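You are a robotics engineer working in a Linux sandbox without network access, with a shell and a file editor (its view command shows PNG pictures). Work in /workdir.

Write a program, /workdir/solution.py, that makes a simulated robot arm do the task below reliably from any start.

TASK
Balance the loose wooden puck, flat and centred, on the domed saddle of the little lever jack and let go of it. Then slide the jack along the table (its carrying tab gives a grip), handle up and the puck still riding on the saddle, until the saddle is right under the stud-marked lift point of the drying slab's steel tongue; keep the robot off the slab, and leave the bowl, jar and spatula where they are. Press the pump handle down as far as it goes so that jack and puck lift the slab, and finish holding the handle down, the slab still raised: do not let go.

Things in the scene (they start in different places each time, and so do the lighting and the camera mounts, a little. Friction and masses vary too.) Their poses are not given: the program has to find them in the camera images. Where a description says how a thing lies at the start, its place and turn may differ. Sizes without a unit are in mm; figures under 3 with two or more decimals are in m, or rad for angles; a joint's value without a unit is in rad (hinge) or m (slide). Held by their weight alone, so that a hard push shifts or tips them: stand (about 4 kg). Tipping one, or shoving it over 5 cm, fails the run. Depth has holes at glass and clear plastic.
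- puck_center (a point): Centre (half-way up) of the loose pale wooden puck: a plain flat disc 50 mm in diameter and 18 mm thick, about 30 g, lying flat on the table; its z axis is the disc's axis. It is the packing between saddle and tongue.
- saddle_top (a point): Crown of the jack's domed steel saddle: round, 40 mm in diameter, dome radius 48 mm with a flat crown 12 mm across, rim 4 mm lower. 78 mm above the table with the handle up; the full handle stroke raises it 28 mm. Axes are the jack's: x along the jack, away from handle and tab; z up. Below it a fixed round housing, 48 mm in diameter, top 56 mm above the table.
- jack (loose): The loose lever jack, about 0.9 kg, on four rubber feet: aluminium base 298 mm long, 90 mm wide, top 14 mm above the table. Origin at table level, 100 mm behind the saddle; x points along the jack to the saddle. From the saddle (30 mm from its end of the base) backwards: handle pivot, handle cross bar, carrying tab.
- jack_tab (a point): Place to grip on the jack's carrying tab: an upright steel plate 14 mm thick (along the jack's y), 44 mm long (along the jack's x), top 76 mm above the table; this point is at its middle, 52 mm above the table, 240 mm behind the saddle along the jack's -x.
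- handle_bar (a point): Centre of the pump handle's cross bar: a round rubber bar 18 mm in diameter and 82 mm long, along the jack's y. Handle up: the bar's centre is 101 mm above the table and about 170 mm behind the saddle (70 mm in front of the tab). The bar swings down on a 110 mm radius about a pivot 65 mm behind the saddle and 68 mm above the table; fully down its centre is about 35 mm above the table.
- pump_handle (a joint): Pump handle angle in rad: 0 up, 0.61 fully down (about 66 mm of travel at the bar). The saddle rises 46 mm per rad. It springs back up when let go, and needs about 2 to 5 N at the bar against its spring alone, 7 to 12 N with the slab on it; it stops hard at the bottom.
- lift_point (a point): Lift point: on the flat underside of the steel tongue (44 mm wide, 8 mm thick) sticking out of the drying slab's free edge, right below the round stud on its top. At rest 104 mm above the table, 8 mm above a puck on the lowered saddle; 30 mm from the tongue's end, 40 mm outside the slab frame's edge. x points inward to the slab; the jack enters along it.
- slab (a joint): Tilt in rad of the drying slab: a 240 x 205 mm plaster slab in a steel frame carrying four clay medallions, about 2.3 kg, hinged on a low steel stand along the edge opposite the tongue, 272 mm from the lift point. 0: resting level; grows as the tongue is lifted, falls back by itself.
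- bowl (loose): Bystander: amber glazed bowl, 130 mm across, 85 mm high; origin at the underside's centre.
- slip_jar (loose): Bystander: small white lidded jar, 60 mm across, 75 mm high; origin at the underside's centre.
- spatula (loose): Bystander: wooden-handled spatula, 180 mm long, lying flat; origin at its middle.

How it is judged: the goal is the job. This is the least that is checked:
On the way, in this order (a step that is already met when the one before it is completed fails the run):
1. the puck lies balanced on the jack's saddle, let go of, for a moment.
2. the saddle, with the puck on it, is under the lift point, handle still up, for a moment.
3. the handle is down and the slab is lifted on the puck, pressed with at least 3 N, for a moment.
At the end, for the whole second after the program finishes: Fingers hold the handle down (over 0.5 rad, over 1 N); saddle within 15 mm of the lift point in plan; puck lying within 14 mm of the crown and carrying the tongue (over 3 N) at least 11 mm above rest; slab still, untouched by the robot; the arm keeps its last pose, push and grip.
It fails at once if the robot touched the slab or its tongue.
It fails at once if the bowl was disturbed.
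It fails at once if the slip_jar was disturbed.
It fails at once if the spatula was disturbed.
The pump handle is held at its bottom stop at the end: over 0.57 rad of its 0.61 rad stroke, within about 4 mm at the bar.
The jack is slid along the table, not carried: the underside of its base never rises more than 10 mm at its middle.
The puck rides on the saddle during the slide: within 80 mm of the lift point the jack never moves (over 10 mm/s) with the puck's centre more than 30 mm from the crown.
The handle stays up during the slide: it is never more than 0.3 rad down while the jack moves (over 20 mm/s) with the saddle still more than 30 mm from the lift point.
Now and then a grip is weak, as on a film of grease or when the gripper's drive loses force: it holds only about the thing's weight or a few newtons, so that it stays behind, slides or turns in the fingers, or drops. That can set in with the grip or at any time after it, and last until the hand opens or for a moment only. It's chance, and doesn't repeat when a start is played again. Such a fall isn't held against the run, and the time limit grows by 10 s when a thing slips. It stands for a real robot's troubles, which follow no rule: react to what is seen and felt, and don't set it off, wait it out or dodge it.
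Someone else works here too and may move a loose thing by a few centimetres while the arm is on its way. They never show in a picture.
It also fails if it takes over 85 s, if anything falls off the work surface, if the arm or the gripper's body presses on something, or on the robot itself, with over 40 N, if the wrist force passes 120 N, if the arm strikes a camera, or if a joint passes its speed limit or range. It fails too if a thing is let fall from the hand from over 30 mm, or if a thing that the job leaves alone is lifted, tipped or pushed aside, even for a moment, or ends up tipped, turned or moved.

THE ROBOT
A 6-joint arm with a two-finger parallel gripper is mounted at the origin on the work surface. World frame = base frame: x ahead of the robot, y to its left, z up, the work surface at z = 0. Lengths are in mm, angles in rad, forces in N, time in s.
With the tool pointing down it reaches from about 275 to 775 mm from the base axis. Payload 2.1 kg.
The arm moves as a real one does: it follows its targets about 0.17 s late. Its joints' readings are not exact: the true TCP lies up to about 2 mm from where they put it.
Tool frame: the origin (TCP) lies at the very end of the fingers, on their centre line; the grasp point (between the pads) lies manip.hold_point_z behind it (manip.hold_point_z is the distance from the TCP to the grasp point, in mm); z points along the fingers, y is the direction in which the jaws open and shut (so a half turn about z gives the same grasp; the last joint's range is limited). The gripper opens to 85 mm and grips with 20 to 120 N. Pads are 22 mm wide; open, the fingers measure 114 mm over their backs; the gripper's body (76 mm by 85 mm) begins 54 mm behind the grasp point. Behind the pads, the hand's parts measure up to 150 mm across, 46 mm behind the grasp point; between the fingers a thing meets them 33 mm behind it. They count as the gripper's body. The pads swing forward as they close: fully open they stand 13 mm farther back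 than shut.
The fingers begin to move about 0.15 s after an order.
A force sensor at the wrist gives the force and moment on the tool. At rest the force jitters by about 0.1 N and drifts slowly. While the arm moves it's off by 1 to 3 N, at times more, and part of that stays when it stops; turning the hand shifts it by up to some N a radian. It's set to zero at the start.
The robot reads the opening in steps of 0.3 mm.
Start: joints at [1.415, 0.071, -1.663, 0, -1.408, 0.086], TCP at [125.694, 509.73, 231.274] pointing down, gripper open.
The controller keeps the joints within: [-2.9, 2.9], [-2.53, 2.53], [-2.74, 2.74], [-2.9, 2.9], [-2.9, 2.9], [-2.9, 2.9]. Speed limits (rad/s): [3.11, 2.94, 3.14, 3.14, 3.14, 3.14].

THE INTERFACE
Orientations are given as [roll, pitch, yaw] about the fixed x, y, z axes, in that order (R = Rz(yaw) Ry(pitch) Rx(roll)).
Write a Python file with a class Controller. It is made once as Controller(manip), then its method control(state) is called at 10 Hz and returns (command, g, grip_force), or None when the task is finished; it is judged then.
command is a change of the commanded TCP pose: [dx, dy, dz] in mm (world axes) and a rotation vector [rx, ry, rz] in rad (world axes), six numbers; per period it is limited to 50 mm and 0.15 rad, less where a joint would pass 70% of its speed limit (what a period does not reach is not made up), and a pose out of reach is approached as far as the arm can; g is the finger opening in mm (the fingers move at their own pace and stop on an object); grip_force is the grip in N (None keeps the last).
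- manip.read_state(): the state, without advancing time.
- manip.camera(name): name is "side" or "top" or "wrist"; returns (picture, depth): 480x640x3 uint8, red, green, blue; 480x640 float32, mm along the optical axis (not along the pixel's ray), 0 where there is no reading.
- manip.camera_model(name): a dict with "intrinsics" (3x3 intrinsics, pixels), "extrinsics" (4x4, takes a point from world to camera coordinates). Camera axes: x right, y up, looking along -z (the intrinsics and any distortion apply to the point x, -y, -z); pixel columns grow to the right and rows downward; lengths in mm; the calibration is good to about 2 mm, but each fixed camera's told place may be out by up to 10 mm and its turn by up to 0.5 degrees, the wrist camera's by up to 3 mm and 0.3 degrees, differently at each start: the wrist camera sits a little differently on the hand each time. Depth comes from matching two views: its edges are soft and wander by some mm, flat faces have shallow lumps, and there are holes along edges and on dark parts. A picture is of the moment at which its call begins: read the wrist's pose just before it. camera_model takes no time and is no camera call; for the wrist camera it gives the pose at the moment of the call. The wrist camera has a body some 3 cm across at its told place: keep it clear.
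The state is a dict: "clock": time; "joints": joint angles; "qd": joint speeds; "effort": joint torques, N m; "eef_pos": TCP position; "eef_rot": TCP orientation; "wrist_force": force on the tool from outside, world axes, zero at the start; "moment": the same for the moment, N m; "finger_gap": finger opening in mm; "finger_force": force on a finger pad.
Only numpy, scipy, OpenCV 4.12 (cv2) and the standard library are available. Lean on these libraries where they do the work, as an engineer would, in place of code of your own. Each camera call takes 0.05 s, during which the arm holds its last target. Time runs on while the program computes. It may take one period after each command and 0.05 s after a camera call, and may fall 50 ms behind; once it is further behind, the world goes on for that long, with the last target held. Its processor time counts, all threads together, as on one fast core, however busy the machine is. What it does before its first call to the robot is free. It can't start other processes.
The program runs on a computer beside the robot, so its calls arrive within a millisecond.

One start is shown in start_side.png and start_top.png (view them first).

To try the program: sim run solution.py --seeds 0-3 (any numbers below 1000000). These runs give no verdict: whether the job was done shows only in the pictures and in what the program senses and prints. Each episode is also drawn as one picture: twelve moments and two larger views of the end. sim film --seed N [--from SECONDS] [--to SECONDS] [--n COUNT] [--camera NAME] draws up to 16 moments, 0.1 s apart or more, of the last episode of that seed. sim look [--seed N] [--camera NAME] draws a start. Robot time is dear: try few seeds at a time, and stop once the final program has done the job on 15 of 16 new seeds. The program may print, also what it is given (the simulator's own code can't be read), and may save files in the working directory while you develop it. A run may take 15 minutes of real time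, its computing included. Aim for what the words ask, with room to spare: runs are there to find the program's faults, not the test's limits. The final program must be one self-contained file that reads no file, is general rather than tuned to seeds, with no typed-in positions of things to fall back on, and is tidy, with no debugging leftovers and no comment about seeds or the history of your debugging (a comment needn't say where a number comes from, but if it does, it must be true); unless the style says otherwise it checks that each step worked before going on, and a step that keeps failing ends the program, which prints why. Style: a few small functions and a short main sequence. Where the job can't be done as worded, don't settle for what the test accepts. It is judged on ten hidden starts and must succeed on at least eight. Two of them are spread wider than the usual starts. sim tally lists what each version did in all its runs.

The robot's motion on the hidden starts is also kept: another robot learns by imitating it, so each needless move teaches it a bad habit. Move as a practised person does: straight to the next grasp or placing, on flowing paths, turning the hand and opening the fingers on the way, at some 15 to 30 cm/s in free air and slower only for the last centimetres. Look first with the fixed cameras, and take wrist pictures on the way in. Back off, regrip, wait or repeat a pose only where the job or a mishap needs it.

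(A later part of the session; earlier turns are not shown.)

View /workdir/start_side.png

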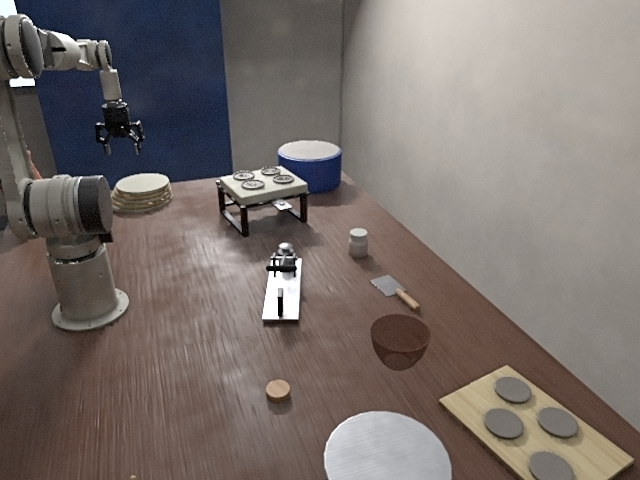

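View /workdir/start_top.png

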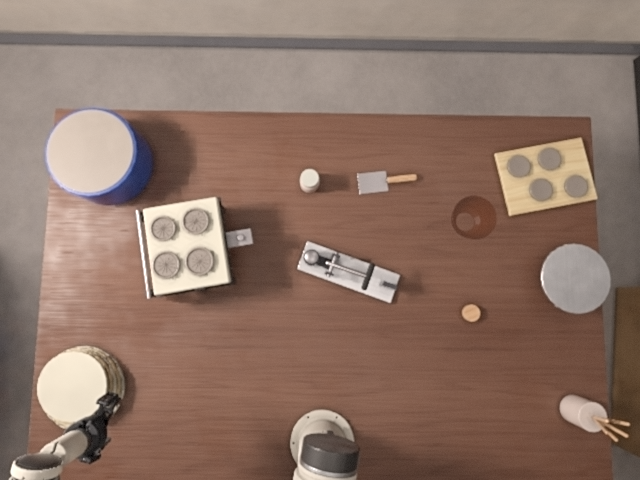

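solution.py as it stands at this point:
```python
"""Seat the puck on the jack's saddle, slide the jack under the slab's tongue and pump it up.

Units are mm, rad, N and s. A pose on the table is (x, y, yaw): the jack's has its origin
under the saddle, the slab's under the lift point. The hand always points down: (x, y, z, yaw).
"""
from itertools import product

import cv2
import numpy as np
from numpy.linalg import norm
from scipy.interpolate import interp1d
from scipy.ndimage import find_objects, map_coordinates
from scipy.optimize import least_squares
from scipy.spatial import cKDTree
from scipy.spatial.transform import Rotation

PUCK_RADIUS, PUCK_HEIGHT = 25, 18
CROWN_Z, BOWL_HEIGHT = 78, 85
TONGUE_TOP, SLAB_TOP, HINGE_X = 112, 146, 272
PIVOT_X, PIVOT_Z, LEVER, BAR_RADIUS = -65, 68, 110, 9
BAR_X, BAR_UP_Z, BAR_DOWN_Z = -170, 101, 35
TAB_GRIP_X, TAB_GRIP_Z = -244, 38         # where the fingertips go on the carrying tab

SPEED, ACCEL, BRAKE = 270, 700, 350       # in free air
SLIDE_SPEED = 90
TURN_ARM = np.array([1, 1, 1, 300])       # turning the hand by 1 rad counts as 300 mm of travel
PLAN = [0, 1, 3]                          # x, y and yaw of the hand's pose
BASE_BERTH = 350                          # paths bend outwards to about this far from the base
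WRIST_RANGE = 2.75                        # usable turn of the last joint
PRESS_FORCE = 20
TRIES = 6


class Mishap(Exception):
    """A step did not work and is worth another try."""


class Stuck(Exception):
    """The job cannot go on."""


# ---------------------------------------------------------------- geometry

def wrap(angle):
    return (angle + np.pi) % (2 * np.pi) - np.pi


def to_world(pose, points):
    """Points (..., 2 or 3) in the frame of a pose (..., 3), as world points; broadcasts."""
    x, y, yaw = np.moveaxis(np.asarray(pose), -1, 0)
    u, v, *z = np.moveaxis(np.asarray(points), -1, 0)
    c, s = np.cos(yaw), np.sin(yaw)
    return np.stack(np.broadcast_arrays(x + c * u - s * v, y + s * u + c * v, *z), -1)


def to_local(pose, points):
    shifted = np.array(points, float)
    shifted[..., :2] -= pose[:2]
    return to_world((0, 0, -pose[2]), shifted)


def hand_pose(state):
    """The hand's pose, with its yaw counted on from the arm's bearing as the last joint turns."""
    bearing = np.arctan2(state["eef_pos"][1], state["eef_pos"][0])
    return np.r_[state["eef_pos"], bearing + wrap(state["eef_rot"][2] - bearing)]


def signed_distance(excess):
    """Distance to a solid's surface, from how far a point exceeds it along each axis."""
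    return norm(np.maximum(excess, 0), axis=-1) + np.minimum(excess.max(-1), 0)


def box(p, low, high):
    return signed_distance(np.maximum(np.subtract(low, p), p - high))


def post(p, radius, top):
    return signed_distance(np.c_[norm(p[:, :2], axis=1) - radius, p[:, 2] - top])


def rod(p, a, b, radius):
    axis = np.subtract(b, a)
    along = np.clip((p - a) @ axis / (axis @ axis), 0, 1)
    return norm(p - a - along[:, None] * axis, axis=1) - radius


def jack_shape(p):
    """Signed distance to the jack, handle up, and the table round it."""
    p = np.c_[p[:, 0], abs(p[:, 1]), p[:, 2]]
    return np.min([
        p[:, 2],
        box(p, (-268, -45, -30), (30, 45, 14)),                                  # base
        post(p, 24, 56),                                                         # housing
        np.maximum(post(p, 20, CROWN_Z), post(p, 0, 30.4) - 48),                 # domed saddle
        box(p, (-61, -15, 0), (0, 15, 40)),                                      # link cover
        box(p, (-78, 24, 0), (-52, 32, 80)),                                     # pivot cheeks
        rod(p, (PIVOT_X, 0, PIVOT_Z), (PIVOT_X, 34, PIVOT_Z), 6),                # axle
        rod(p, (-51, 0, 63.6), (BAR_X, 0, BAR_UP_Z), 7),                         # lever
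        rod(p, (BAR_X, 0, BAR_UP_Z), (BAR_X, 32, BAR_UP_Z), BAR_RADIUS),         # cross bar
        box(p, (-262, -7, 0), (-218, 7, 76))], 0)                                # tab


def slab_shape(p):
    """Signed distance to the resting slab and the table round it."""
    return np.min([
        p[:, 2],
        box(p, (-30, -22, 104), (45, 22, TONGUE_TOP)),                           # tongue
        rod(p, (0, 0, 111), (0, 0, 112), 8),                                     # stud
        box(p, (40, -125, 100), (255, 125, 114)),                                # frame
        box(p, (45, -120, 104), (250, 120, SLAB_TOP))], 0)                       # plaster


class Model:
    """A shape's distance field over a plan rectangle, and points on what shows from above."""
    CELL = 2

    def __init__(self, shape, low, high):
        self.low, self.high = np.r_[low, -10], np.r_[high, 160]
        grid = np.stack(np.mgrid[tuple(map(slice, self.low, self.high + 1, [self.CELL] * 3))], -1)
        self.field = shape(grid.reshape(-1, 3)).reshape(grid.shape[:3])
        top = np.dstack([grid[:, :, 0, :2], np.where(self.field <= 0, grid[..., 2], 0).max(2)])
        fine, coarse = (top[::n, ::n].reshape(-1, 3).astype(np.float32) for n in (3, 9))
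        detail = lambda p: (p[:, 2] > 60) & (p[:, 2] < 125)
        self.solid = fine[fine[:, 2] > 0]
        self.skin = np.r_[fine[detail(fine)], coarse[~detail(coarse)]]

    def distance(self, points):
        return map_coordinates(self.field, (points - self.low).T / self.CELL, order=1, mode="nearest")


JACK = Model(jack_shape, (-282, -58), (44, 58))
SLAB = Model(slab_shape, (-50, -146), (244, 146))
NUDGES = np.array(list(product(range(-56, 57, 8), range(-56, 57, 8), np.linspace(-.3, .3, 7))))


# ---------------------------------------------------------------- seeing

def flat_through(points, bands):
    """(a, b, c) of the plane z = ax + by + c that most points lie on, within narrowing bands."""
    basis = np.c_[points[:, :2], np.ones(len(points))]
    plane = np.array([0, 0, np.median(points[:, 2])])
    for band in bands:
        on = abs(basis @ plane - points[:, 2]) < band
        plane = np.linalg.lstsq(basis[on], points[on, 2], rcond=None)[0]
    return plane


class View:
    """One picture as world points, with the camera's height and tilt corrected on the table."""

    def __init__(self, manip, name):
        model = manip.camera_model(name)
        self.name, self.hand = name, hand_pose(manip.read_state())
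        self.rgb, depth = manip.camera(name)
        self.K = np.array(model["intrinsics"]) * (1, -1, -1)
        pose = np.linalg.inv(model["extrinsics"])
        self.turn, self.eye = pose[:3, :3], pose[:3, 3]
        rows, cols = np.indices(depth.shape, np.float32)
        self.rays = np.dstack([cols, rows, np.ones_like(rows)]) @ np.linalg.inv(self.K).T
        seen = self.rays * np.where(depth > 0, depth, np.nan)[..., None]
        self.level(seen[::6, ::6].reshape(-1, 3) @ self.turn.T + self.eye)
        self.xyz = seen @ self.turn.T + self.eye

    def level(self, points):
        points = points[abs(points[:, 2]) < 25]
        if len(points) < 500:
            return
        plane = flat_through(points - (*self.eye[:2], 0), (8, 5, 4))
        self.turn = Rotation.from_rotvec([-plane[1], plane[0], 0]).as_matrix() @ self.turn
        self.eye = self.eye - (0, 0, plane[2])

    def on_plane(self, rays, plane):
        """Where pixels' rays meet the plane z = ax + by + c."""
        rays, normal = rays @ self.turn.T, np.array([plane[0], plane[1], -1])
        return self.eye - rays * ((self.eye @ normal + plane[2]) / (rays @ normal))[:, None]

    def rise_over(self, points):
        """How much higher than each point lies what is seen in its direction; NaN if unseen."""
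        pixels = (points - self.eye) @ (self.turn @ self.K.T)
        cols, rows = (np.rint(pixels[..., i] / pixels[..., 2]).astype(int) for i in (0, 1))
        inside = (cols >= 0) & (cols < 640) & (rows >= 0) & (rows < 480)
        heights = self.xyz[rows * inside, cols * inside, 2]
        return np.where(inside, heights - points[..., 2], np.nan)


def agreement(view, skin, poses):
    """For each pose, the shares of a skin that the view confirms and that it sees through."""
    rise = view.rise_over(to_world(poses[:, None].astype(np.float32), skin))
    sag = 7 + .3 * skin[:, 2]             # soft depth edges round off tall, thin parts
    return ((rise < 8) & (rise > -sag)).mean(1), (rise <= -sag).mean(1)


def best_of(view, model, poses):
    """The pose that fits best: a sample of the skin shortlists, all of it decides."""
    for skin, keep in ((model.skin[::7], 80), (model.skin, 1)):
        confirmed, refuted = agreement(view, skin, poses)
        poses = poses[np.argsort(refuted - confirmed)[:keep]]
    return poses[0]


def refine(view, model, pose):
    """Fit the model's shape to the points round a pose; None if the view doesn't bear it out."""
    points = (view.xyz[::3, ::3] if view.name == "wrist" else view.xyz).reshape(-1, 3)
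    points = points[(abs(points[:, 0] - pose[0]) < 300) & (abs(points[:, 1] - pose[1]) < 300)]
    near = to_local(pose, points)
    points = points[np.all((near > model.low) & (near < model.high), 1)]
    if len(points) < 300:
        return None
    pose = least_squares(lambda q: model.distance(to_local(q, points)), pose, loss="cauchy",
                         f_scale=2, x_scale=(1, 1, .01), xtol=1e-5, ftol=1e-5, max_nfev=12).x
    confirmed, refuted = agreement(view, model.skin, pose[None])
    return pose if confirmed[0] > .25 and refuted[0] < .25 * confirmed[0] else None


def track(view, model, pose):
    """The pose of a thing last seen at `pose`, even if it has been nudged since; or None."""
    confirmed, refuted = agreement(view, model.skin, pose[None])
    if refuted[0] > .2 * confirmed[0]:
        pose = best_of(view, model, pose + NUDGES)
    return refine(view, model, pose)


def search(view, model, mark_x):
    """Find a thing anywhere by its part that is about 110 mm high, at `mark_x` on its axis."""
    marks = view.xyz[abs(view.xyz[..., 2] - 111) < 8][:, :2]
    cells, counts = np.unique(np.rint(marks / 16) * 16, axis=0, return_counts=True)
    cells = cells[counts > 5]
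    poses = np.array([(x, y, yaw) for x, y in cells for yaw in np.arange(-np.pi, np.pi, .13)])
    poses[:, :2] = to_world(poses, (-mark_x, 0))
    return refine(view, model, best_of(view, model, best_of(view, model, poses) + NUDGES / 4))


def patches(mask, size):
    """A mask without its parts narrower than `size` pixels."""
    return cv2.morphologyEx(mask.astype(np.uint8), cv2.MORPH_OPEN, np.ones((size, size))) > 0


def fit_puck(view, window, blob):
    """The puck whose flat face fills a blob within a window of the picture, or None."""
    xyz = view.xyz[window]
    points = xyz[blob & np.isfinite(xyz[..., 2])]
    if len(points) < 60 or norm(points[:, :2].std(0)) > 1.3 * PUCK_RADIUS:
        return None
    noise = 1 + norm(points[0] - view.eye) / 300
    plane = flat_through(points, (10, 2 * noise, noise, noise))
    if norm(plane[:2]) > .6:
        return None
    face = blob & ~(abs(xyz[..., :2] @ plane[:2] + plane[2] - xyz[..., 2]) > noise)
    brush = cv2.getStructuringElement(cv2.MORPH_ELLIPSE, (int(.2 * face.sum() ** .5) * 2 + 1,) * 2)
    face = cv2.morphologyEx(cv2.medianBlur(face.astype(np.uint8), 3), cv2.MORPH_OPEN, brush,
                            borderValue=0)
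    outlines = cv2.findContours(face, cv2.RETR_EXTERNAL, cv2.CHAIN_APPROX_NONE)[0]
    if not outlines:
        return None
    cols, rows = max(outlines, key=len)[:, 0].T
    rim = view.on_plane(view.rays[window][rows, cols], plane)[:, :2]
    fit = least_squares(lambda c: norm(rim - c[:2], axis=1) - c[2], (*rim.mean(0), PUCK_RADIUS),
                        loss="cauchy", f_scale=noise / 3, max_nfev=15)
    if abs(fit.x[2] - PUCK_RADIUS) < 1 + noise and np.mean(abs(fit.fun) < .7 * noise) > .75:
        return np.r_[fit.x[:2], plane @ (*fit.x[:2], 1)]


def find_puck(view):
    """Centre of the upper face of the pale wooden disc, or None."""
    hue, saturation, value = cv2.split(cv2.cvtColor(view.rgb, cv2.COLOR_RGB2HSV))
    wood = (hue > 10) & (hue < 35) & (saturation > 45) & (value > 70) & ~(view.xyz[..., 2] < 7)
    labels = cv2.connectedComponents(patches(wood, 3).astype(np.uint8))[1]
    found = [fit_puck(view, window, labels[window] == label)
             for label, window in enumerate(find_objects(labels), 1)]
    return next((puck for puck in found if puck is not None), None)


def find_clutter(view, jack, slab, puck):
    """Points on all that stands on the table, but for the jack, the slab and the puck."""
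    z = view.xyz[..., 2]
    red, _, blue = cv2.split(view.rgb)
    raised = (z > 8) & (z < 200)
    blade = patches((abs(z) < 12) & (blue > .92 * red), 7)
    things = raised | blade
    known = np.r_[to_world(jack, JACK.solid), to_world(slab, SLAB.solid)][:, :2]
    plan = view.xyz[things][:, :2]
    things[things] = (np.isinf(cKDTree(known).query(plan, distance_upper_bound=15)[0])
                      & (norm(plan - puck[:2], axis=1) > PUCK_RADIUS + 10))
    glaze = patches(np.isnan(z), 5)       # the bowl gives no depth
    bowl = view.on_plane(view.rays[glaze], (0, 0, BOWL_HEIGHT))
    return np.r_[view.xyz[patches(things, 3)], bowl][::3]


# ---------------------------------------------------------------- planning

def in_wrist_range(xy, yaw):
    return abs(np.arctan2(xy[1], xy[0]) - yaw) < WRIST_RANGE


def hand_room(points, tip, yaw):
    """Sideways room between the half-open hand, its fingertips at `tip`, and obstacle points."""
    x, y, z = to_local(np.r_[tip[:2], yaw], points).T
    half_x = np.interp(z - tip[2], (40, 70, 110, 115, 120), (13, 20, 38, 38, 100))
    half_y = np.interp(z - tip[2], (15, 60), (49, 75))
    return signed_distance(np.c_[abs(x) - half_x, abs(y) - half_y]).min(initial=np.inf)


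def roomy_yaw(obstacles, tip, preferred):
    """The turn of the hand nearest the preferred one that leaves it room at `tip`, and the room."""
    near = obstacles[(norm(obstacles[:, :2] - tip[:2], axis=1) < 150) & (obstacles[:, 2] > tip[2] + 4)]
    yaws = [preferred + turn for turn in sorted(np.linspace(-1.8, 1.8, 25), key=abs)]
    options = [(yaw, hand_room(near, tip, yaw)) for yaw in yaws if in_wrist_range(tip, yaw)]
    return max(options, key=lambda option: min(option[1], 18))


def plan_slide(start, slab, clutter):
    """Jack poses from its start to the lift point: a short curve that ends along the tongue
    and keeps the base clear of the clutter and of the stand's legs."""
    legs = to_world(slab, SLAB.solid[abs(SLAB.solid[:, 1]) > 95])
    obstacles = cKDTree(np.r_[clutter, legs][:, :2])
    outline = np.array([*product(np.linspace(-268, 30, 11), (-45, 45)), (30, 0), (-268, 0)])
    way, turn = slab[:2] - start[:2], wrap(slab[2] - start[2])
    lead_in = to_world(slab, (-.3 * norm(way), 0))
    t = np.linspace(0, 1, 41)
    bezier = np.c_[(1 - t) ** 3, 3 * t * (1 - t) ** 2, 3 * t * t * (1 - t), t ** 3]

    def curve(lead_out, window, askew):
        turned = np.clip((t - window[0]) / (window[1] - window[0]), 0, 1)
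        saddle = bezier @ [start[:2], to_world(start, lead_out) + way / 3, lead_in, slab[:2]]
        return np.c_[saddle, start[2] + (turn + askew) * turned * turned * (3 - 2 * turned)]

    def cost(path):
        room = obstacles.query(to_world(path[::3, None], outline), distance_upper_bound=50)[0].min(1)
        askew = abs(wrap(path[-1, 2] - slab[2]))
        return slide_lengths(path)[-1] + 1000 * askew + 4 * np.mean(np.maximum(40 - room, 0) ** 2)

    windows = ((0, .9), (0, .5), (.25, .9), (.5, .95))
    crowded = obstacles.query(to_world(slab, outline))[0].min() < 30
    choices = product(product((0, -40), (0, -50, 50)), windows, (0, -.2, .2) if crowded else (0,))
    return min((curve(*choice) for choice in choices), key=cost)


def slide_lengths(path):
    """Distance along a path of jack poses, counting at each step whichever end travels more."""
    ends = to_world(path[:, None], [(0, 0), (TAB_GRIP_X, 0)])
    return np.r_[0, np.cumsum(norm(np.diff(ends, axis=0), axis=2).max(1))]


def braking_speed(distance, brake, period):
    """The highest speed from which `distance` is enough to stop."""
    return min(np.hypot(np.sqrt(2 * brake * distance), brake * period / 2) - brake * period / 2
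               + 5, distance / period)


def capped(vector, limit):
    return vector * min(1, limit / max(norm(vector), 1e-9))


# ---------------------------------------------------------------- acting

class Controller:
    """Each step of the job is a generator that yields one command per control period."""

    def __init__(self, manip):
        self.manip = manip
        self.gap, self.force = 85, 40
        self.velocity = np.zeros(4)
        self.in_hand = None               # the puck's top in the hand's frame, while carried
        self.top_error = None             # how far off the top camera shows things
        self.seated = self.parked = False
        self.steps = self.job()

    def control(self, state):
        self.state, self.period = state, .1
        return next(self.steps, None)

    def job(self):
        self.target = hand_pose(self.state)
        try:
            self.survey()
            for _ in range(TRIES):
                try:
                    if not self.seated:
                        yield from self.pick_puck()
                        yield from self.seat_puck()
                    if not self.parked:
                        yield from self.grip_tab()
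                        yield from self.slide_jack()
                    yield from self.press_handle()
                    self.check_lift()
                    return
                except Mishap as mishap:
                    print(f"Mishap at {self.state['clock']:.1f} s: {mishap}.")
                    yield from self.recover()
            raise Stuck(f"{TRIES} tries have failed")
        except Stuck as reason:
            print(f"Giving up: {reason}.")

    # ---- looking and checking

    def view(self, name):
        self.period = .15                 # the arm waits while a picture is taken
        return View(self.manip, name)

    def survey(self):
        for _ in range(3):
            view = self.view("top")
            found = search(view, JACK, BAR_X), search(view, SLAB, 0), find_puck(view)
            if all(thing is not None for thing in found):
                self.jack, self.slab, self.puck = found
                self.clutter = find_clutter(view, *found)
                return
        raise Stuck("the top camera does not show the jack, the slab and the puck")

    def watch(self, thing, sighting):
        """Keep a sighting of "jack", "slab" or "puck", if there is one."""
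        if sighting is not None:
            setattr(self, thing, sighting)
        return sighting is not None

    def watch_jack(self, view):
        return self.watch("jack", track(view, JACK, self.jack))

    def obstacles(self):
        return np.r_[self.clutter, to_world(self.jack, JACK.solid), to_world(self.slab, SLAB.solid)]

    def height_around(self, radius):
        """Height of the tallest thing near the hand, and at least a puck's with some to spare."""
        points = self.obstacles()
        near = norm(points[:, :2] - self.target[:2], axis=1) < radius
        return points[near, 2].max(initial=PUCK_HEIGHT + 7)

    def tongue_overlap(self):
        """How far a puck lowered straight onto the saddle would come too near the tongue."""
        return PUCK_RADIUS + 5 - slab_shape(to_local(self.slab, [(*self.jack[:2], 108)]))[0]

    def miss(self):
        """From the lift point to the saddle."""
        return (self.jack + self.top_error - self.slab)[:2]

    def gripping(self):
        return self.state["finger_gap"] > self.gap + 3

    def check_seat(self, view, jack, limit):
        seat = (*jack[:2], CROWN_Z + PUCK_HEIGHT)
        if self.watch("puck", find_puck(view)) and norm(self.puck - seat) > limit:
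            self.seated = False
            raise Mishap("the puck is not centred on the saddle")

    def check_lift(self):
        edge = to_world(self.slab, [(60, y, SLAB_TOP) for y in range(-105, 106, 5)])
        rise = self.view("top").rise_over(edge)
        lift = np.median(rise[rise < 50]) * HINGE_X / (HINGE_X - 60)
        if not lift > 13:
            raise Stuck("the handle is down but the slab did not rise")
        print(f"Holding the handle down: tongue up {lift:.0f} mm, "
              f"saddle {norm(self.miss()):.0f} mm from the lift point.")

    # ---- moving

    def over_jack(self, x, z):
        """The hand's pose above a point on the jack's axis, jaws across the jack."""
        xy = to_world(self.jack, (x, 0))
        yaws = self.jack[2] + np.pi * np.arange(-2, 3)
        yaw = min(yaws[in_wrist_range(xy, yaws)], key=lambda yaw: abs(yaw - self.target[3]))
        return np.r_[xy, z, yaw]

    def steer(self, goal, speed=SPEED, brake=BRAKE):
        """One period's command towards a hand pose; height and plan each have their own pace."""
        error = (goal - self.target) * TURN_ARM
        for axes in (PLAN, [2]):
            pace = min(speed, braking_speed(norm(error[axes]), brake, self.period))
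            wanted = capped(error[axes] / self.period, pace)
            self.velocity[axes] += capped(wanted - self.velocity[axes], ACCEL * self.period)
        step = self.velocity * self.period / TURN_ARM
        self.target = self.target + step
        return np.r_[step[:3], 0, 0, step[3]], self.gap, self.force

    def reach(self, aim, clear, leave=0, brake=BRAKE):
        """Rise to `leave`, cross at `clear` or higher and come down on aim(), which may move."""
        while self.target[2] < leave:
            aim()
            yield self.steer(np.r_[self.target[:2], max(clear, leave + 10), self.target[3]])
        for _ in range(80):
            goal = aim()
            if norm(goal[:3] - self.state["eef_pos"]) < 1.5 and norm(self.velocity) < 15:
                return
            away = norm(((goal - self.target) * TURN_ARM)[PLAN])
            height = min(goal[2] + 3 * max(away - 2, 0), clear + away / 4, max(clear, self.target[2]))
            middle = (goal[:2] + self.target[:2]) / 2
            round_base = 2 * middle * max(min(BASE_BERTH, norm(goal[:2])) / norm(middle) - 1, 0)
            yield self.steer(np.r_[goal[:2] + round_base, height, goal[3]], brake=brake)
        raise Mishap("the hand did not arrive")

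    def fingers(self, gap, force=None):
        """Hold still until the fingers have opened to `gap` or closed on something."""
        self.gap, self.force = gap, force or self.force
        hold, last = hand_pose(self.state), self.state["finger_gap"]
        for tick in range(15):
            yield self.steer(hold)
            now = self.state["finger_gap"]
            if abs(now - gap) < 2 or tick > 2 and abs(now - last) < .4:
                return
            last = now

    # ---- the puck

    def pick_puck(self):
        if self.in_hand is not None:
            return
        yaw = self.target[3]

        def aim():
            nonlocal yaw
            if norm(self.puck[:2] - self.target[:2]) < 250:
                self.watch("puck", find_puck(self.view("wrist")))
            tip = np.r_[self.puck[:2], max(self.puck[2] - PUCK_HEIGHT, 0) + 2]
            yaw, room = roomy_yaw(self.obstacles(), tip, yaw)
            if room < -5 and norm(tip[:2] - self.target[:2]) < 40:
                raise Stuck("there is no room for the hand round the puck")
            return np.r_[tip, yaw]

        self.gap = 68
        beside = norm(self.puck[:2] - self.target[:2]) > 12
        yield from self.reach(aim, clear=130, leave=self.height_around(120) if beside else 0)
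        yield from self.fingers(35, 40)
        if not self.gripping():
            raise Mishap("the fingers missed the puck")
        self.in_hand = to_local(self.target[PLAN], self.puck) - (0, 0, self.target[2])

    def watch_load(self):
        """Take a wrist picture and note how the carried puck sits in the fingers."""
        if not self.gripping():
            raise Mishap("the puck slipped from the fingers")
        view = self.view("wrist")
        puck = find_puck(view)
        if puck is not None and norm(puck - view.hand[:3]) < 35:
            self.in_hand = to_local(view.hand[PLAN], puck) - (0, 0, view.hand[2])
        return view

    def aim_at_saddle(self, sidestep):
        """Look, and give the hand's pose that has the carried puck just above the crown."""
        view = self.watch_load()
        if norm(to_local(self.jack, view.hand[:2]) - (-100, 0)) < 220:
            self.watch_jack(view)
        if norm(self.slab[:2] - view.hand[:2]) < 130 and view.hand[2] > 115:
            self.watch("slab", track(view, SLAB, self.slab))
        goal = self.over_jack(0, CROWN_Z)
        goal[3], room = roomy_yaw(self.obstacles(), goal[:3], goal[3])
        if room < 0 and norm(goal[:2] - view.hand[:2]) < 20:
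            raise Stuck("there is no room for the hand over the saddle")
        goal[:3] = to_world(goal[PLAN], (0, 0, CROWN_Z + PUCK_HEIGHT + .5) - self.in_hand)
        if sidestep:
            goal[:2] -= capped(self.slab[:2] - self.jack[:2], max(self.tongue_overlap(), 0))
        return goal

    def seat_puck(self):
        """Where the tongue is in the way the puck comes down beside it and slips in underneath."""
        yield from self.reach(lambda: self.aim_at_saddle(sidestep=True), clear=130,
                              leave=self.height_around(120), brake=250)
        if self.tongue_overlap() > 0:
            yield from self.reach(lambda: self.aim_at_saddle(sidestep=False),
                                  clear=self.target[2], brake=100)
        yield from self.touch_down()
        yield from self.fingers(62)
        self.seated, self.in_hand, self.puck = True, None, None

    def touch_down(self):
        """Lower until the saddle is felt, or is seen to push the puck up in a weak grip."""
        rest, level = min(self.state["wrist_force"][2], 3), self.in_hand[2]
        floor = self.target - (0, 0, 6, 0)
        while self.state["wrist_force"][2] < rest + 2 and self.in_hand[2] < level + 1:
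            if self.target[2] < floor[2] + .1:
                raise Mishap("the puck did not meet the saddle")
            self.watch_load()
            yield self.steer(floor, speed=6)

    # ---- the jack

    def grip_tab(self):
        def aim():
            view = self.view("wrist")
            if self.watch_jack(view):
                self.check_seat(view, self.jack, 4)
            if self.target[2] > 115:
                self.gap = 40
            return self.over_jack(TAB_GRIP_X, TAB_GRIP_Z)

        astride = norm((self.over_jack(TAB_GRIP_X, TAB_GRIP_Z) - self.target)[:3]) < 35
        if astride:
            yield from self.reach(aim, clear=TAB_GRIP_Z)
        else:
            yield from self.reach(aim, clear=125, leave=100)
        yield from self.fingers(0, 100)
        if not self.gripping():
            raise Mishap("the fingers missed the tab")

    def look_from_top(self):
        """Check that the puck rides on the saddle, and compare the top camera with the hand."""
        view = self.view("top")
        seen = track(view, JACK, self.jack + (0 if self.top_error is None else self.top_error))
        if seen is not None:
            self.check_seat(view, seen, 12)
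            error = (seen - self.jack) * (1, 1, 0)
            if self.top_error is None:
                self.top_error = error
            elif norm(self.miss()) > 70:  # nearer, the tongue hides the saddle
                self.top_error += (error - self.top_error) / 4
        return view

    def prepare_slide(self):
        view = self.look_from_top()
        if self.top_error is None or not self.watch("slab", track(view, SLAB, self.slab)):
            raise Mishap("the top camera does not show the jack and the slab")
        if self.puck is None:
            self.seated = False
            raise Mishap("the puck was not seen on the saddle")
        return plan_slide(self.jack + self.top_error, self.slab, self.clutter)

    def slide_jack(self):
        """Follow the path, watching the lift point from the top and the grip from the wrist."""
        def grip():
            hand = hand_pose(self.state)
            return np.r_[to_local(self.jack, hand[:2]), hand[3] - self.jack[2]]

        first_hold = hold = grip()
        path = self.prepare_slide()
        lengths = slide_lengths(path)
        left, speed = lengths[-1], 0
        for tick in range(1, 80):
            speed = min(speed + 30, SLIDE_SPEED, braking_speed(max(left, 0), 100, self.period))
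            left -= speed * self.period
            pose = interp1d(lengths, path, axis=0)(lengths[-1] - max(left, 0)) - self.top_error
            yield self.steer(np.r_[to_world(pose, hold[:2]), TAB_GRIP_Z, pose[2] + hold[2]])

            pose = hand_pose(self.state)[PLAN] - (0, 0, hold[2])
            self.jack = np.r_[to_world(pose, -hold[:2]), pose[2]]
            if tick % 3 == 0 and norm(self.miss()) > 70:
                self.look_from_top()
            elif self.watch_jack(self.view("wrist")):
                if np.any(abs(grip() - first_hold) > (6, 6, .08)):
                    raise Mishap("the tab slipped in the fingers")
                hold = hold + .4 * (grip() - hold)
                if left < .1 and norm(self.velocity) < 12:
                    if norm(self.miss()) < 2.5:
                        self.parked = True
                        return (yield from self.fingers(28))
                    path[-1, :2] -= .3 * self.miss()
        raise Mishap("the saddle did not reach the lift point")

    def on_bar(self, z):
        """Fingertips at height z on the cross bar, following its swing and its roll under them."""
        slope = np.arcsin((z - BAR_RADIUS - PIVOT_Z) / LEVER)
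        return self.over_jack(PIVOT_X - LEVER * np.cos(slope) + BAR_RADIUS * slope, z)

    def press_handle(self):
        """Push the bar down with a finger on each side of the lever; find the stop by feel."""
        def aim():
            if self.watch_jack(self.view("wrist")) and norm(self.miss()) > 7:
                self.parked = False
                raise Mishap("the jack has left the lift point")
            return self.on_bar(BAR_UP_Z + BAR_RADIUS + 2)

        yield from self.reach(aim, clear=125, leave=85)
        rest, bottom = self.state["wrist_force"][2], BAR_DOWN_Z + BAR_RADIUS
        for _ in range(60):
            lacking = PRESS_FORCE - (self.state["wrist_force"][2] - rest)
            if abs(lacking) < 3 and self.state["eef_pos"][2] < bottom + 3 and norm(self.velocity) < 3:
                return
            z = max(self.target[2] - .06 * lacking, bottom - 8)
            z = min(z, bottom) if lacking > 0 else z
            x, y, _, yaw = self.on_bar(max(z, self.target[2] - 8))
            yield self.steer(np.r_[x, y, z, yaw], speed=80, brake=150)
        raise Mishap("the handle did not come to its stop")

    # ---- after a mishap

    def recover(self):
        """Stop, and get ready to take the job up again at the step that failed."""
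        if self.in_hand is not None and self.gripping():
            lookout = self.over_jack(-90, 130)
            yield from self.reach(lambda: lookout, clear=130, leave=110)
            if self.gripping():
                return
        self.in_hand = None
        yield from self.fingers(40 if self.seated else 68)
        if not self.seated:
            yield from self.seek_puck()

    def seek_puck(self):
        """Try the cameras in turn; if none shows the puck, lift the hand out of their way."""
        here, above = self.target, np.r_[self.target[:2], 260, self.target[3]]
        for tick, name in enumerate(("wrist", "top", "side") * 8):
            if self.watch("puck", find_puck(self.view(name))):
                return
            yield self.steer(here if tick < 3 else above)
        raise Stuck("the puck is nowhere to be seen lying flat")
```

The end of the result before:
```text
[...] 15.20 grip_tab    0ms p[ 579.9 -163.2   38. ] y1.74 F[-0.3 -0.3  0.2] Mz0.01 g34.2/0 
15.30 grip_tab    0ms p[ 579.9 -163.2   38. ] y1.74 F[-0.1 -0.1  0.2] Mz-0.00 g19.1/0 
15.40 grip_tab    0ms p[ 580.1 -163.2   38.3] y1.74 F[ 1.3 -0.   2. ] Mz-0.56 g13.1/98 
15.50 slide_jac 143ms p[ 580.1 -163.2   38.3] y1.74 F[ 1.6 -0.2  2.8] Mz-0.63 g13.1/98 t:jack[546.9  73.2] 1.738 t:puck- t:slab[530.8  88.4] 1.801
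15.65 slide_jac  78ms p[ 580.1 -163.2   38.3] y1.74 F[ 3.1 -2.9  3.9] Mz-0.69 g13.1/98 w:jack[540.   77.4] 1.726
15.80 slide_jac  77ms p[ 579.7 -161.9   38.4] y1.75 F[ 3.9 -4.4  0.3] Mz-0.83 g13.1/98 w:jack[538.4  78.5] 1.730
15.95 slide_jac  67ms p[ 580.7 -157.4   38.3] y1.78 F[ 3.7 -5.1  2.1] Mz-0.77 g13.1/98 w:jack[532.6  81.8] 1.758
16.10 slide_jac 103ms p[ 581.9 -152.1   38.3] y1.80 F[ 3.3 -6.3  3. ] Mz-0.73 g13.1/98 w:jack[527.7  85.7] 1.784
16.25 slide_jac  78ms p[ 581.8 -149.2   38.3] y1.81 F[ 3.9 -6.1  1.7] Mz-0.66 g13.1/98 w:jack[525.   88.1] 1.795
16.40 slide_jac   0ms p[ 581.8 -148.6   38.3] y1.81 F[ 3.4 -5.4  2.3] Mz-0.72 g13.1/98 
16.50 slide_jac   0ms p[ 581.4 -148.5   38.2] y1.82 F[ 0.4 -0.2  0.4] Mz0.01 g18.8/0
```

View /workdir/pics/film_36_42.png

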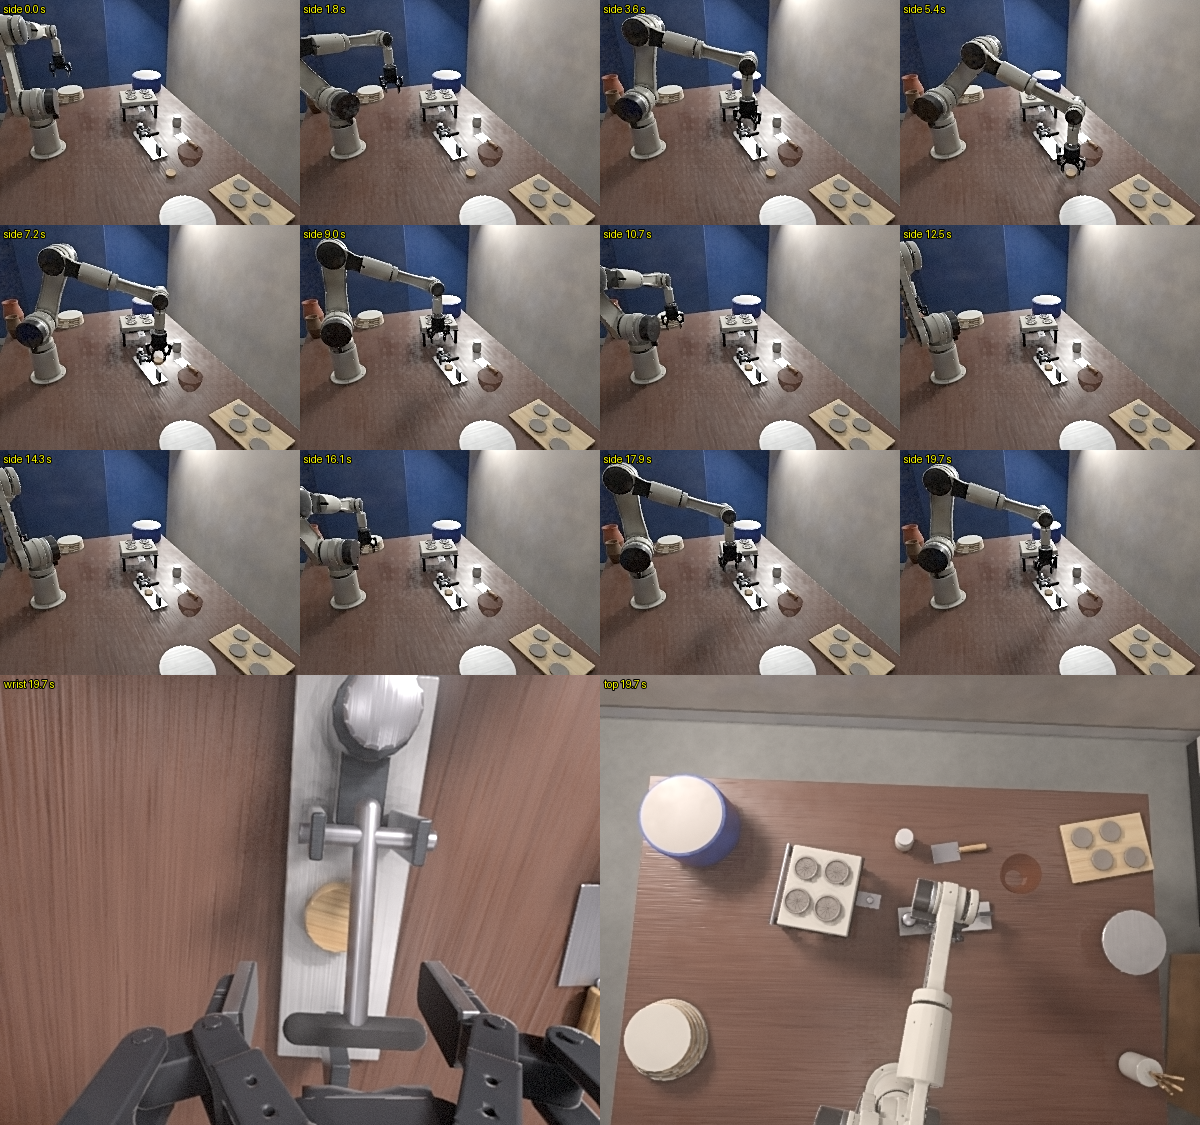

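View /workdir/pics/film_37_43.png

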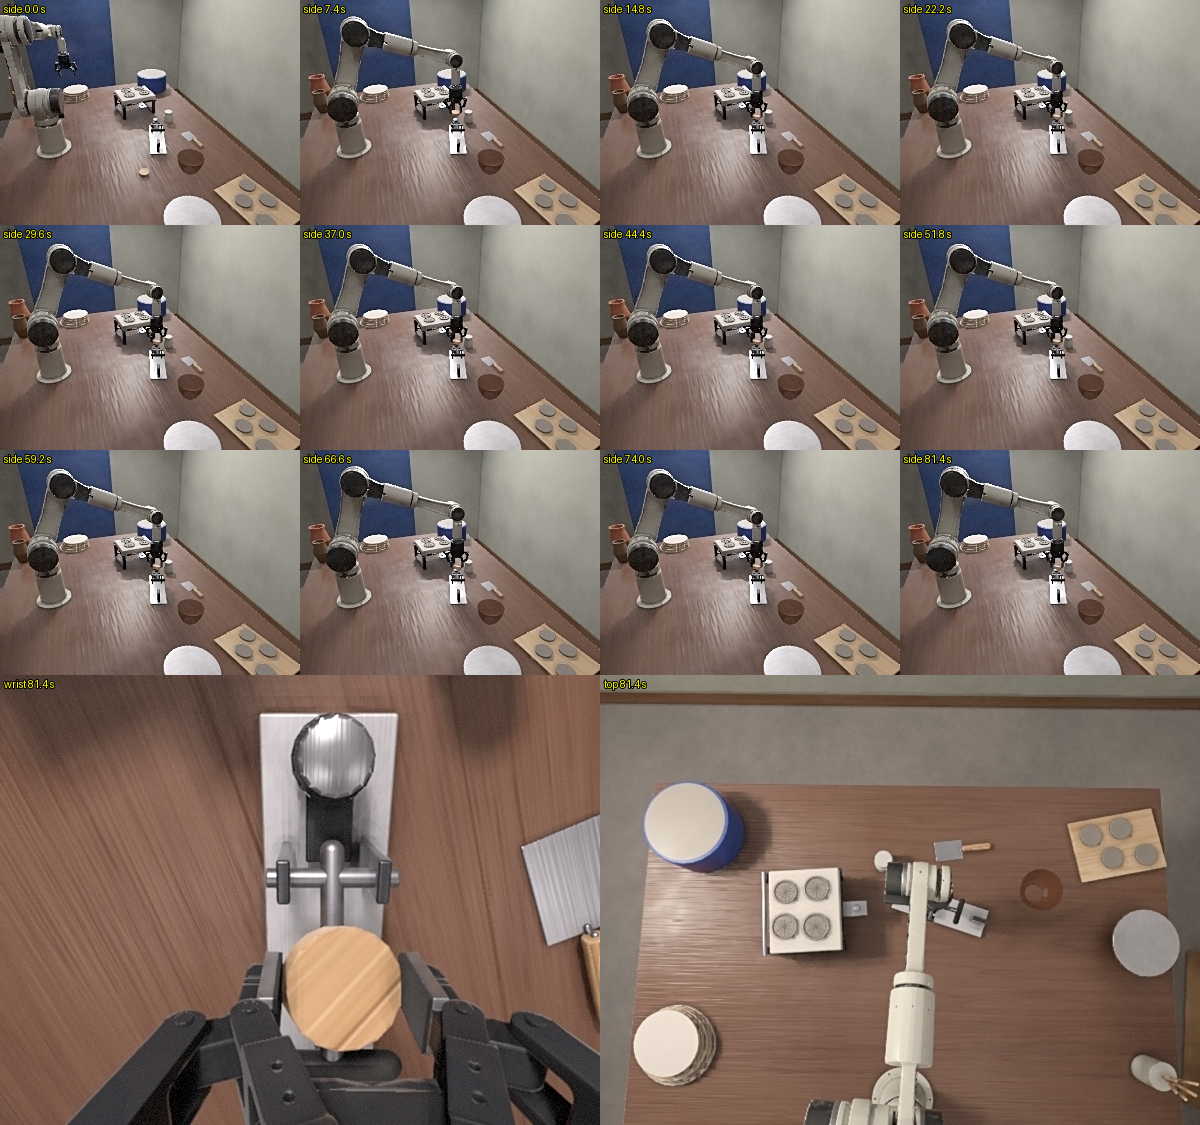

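```bash
cd /workdir; python3 - <<'E'
s=open('solution.py').read()
def rep(a,b):
    global s
    assert s.count(a)==1,a
    s=s.replace(a,b)
rep('''def find_puck(view):
    """Centre of the upper face of the pale wooden disc, or None."""''','''def find_puck(view, near, within):
    """Centre of the upper face of the pale wooden disc, within some distance of a place; or None."""''')
rep("    return next((puck for puck in found if puck is not None), None)","    return next((p for p in found if p is not None and norm(p[:2] - near[:2]) < within), None)")
rep("found = search(view, JACK, BAR_X), search(view, SLAB, 0), find_puck(view)","found = search(view, JACK, BAR_X), search(view, SLAB, 0), find_puck(view, (0, 0), REACH)")
rep("BASE_BERTH =","REACH = 800\nBASE_BERTH =")
rep('self.watch("puck", find_puck(view)) and','self.watch("puck", find_puck(view, jack, 200)) and')
rep('''        puck = find_puck(view)
        if puck is not None and norm(puck - view.hand[:3]) < 35:''','''        puck = find_puck(view, view.hand, 20)
        if puck is not None and puck[2] > view.hand[2]:''')
rep('self.watch("puck", find_puck(self.view(name))):','self.watch("puck", find_puck(self.view(name), here, 350)):')
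a=s.index('        yaw = self.target[3]\n\n        def aim'); b=s.index('        yield from self.fingers(35, 40)')
s=s[:a]+'''        yaw, seen = self.target[3], False

        def aim():
            nonlocal yaw, seen
            away = norm(self.puck[:2] - self.target[:2])
            if away < 250:
                seen |= self.watch("puck", find_puck(self.view("wrist"), self.puck, 250))
            tip = np.r_[self.puck[:2], max(self.puck[2] - PUCK_HEIGHT, 0) + 2]
            yaw, room = roomy_yaw(self.obstacles(), tip, yaw)
            if away < 30 and room < -5:
                raise Stuck("there is no room for the hand round the puck")
            if not seen and away < 10 and self.target[2] < tip[2] + 30:
                raise Mishap("the puck is not under the hand")
            return np.r_[tip, yaw]

        self.gap = 68
        beside = norm(self.puck[:2] - self.target[:2]) > 12
        yield from self.reach(aim, clear=max(self.height_on_way(self.puck) + 20, 130),
                              leave=self.height_on_way(self.target) if beside else 0)
'''+s[b:]
a=s.index('    def height_around'); b=s.index('    def tongue_overlap')
s=s[:a]+'''    def height_on_way(self, place):
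        """Height of the tallest thing near the hand's line to a place; 25 if there is none."""
        points = self.obstacles()
        near = rod(points[:, :2], self.target[:2], place[:2], 120) < 0
        return points[near, 2].max(initial=25)

'''+s[b:]
rep("leave=self.height_around(120), brake","leave=self.height_on_way(self.target), brake")
rep("(p - a) @ axis / (axis @ axis)","(p - a) @ axis / max(axis @ axis, 1e-9)")
rep('''        for _ in range(80):
            goal = aim()
            if norm(goal[:3] - self.state["eef_pos"]) < 1.5 and norm(self.velocity) < 15:
                return
''','''        for _ in range(70):
            goal = aim()
            self.check_force()
            slack = 5 if norm(self.state["qd"]) < .02 and self.state["wrist_force"][2] > 5 else 1.5
            if norm(goal[:3] - self.state["eef_pos"]) < slack and norm(self.velocity) < 15:
                return
''')
rep('''    def check_seat(''','''    def check_force(self):
        if norm(self.state["wrist_force"]) > 35:
            raise Mishap("something is in the way")

    def check_seat(''')
rep('''            pose = hand_pose(self.state)[PLAN]''','''            self.check_force()
            pose = hand_pose(self.state)[PLAN]''')
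rep('''            for _ in range(TRIES):
                try:
''','''            for attempt in range(TRIES):
                try:
                    if attempt:
                        yield from self.recover()
''')
rep('''{mishap}.")
                    yield from self.recover()
''','''{mishap}.")
''')
open('solution.py','w').write(s)
E
grep -l -E '(seat_puck.*g4[89]\.[0-9]/([0-9]|1[0-9]|2[0-9]) |slide_jac.*g1[2-4]\.[0-9]/[0-7]?[0-9] )' data/log*; . ./f.sh;  f drop300 43; f drop70 43; f drop130 40; f drop45 41
```

```text
data/log1002.txt
data/log2605.txt
data/log36730.txt
== drop300
seed 43: ran (10.21 s, 0.06 s of it while the program computed)
  peaks (forces smoothed over 0.04 s; joint_speed as a share of its limit): {'wrist_N': 8.82, 'joint_speed': 0.29}
  printed:
    Mishap at 7.2 s: the puck slipped from the fingers.
    Giving up: there is no room for the hand round the puck.
    log 9642
seed 43 drawn, picture: /workdir/pics/film_41_43.png
1 run
== drop70
seed 43: ran (35.3 s, 0.15 s of it while the program computed)
  peaks (forces smoothed over 0.04 s; joint_speed as a share of its limit): {'wrist_N': 19.58, 'joint_speed': 0.29}
  printed:
    Mishap at 8.2 s: the puck slipped from the fingers.
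    Mishap at 10.8 s: the puck is not under the hand.
    Mishap at 18.5 s: the puck is not centred on the saddle.
    Holding the handle down: tongue up 21 mm, saddle 2 mm from the lift point.
    log 9642
seed 43 drawn, picture: /workdir/pics/film_42_43.png
1 run
== drop130
seed 40: ran (14.47 s, 0.07 s of it while the program computed)
  peaks (forces smoothed over 0.04 s; joint_speed as a share of its limit): {'wrist_N': 7.39, 'joint_speed': 0.28}
  printed:
    Mishap at 9.0 s: the puck slipped from the fingers.
    Giving up: the puck is nowhere to be seen lying flat.
    log 33442
seed 40 drawn, picture: /workdir/pics/film_43_40.png
1 run
== drop45
seed 41: ran (26.5 s, 0.05 s of it while the program computed)
  peaks (forces smoothed over 0.04 s; joint_speed as a share of its limit): {'wrist_N': 19.88, 'joint_speed': 0.28}; upsets: ['puck was moved 15 mm at 2.8 s']
  printed:
    Mishap at 8.1 s: the puck slipped from the fingers.
    Holding the handle down: tongue up 20 mm, saddle 2 mm from the lift point.
    log 21818
seed 41 drawn, picture: /workdir/pics/film_44_41.png
1 run
```

View /workdir/pics/film_41_43.png

View /workdir/pics/film_43_40.png

```bash
cd /workdir; grep -E 'seat_puck|slide' data/log1002.txt | grep -E -B1 -A1 '(g4[89]\.[0-9]/([0-9]|1[0-9]|2[0-9]) |g1[2-4]\.[0-9]/[0-7]?[0-9] )' | cut -c1-150 | head -30
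```

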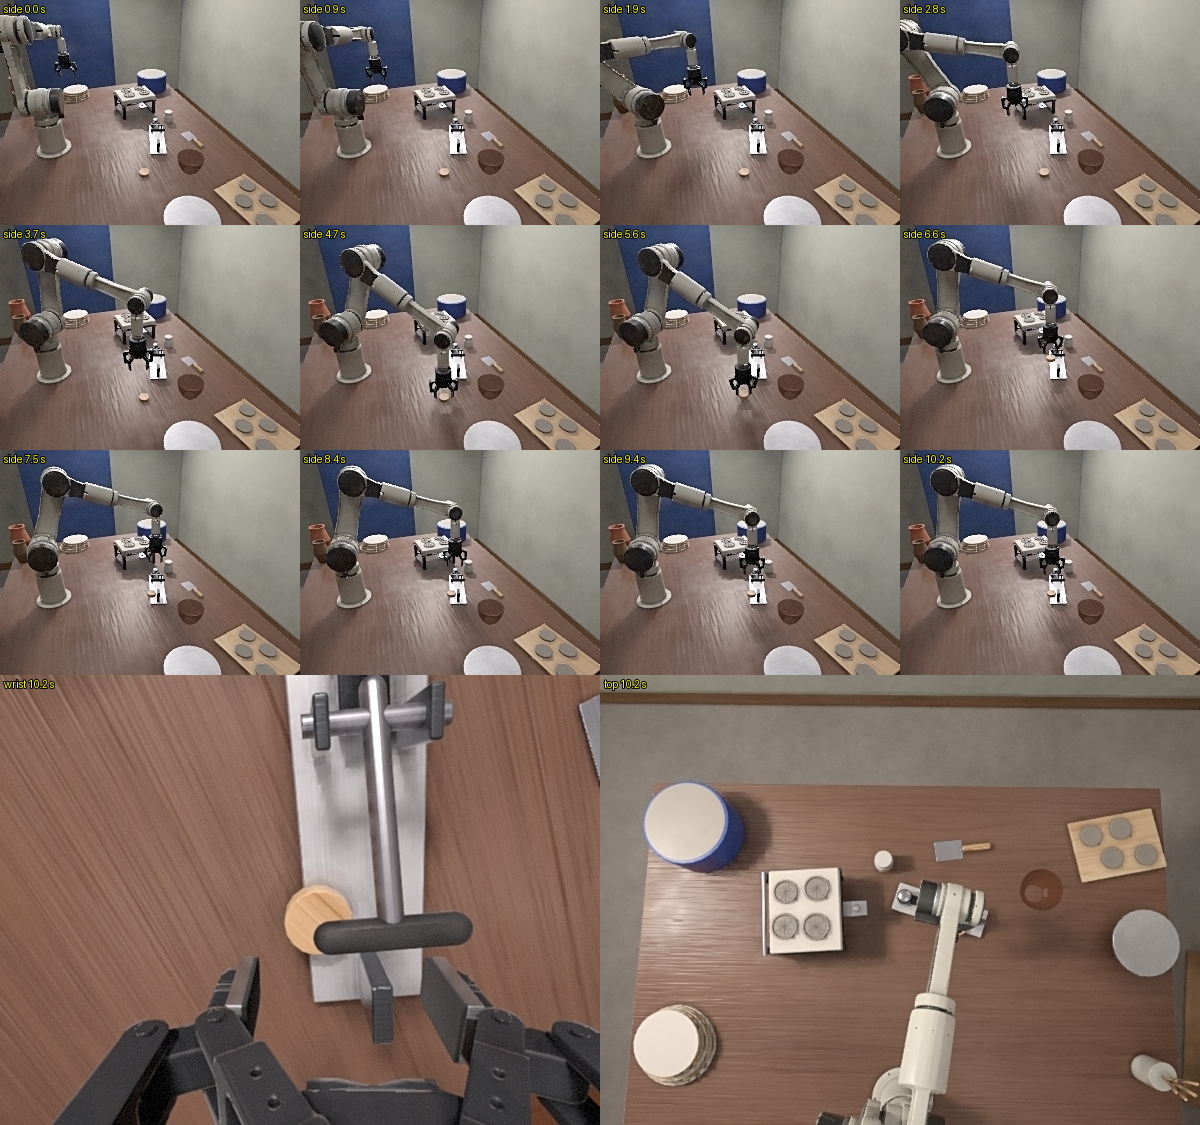

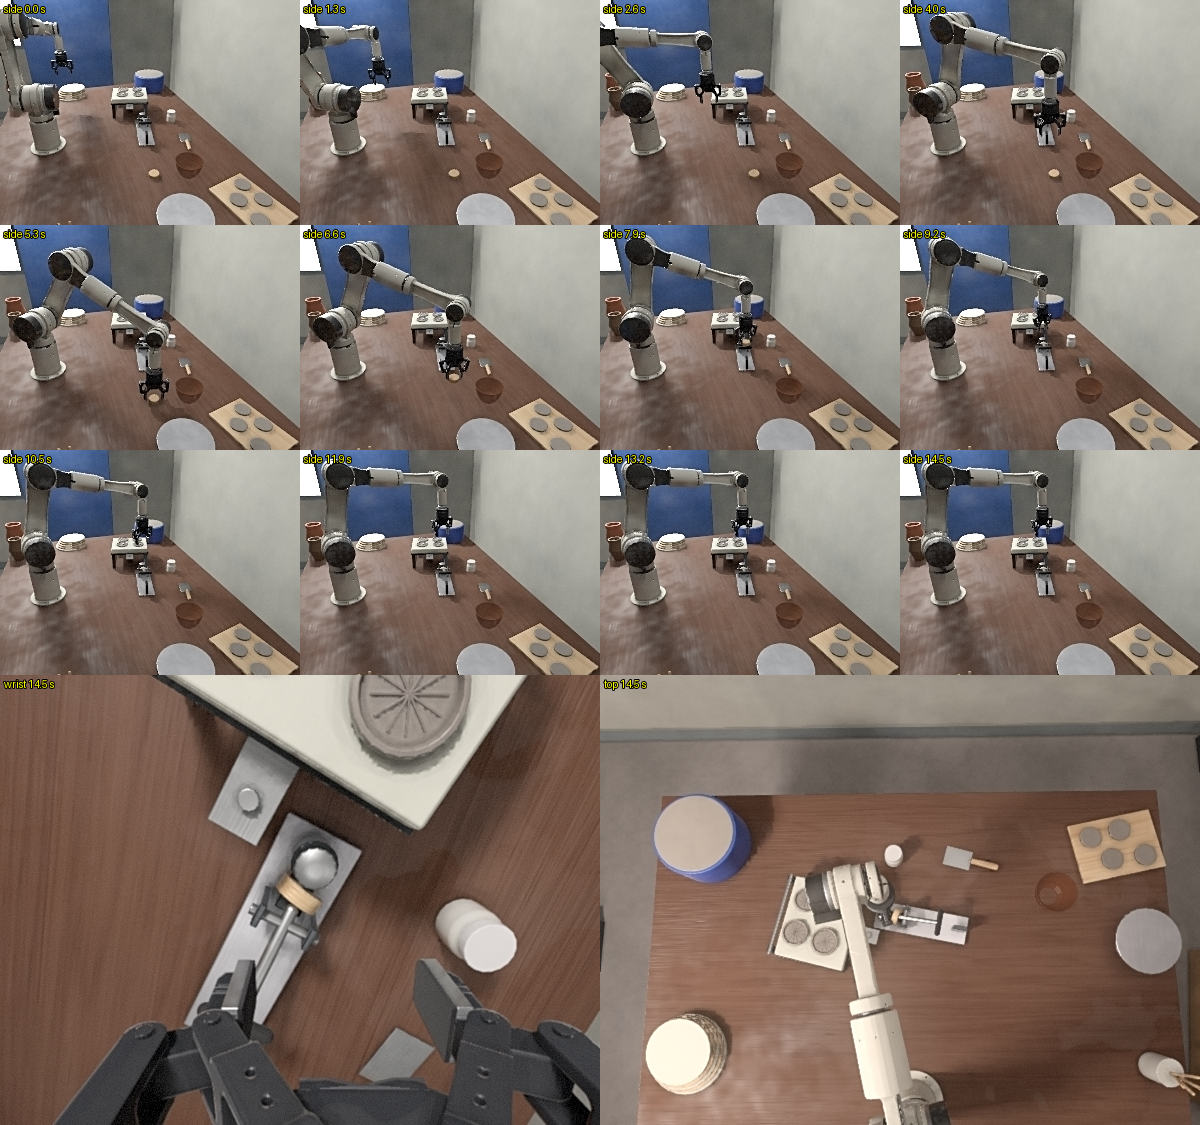

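```text
 5.50 seat_puck  43ms p[ 409.1 -277.1   71.3] y1.33 F[-2.7 -1.3 -0.7] Mz-0.00 g48.2/41 w:puck[ 408.8 -277.2   86.7] t0.00
 5.65 seat_puck  42ms p[ 427.4 -256.5   94.9] y1.33 F[-1.1 -0.2 -1.1] Mz0.00 g49.6/5 w:puck[ 427.4 -256.5  110.7] t0.00
 5.80 seat_puck  68ms p[ 452.5 -228.   113.2] y1.34 F[ 0.4 -0.6 -0.9] Mz-0.01 g47.9/41 w:puck[ 452.3 -228.3  124.8] t0.01
```

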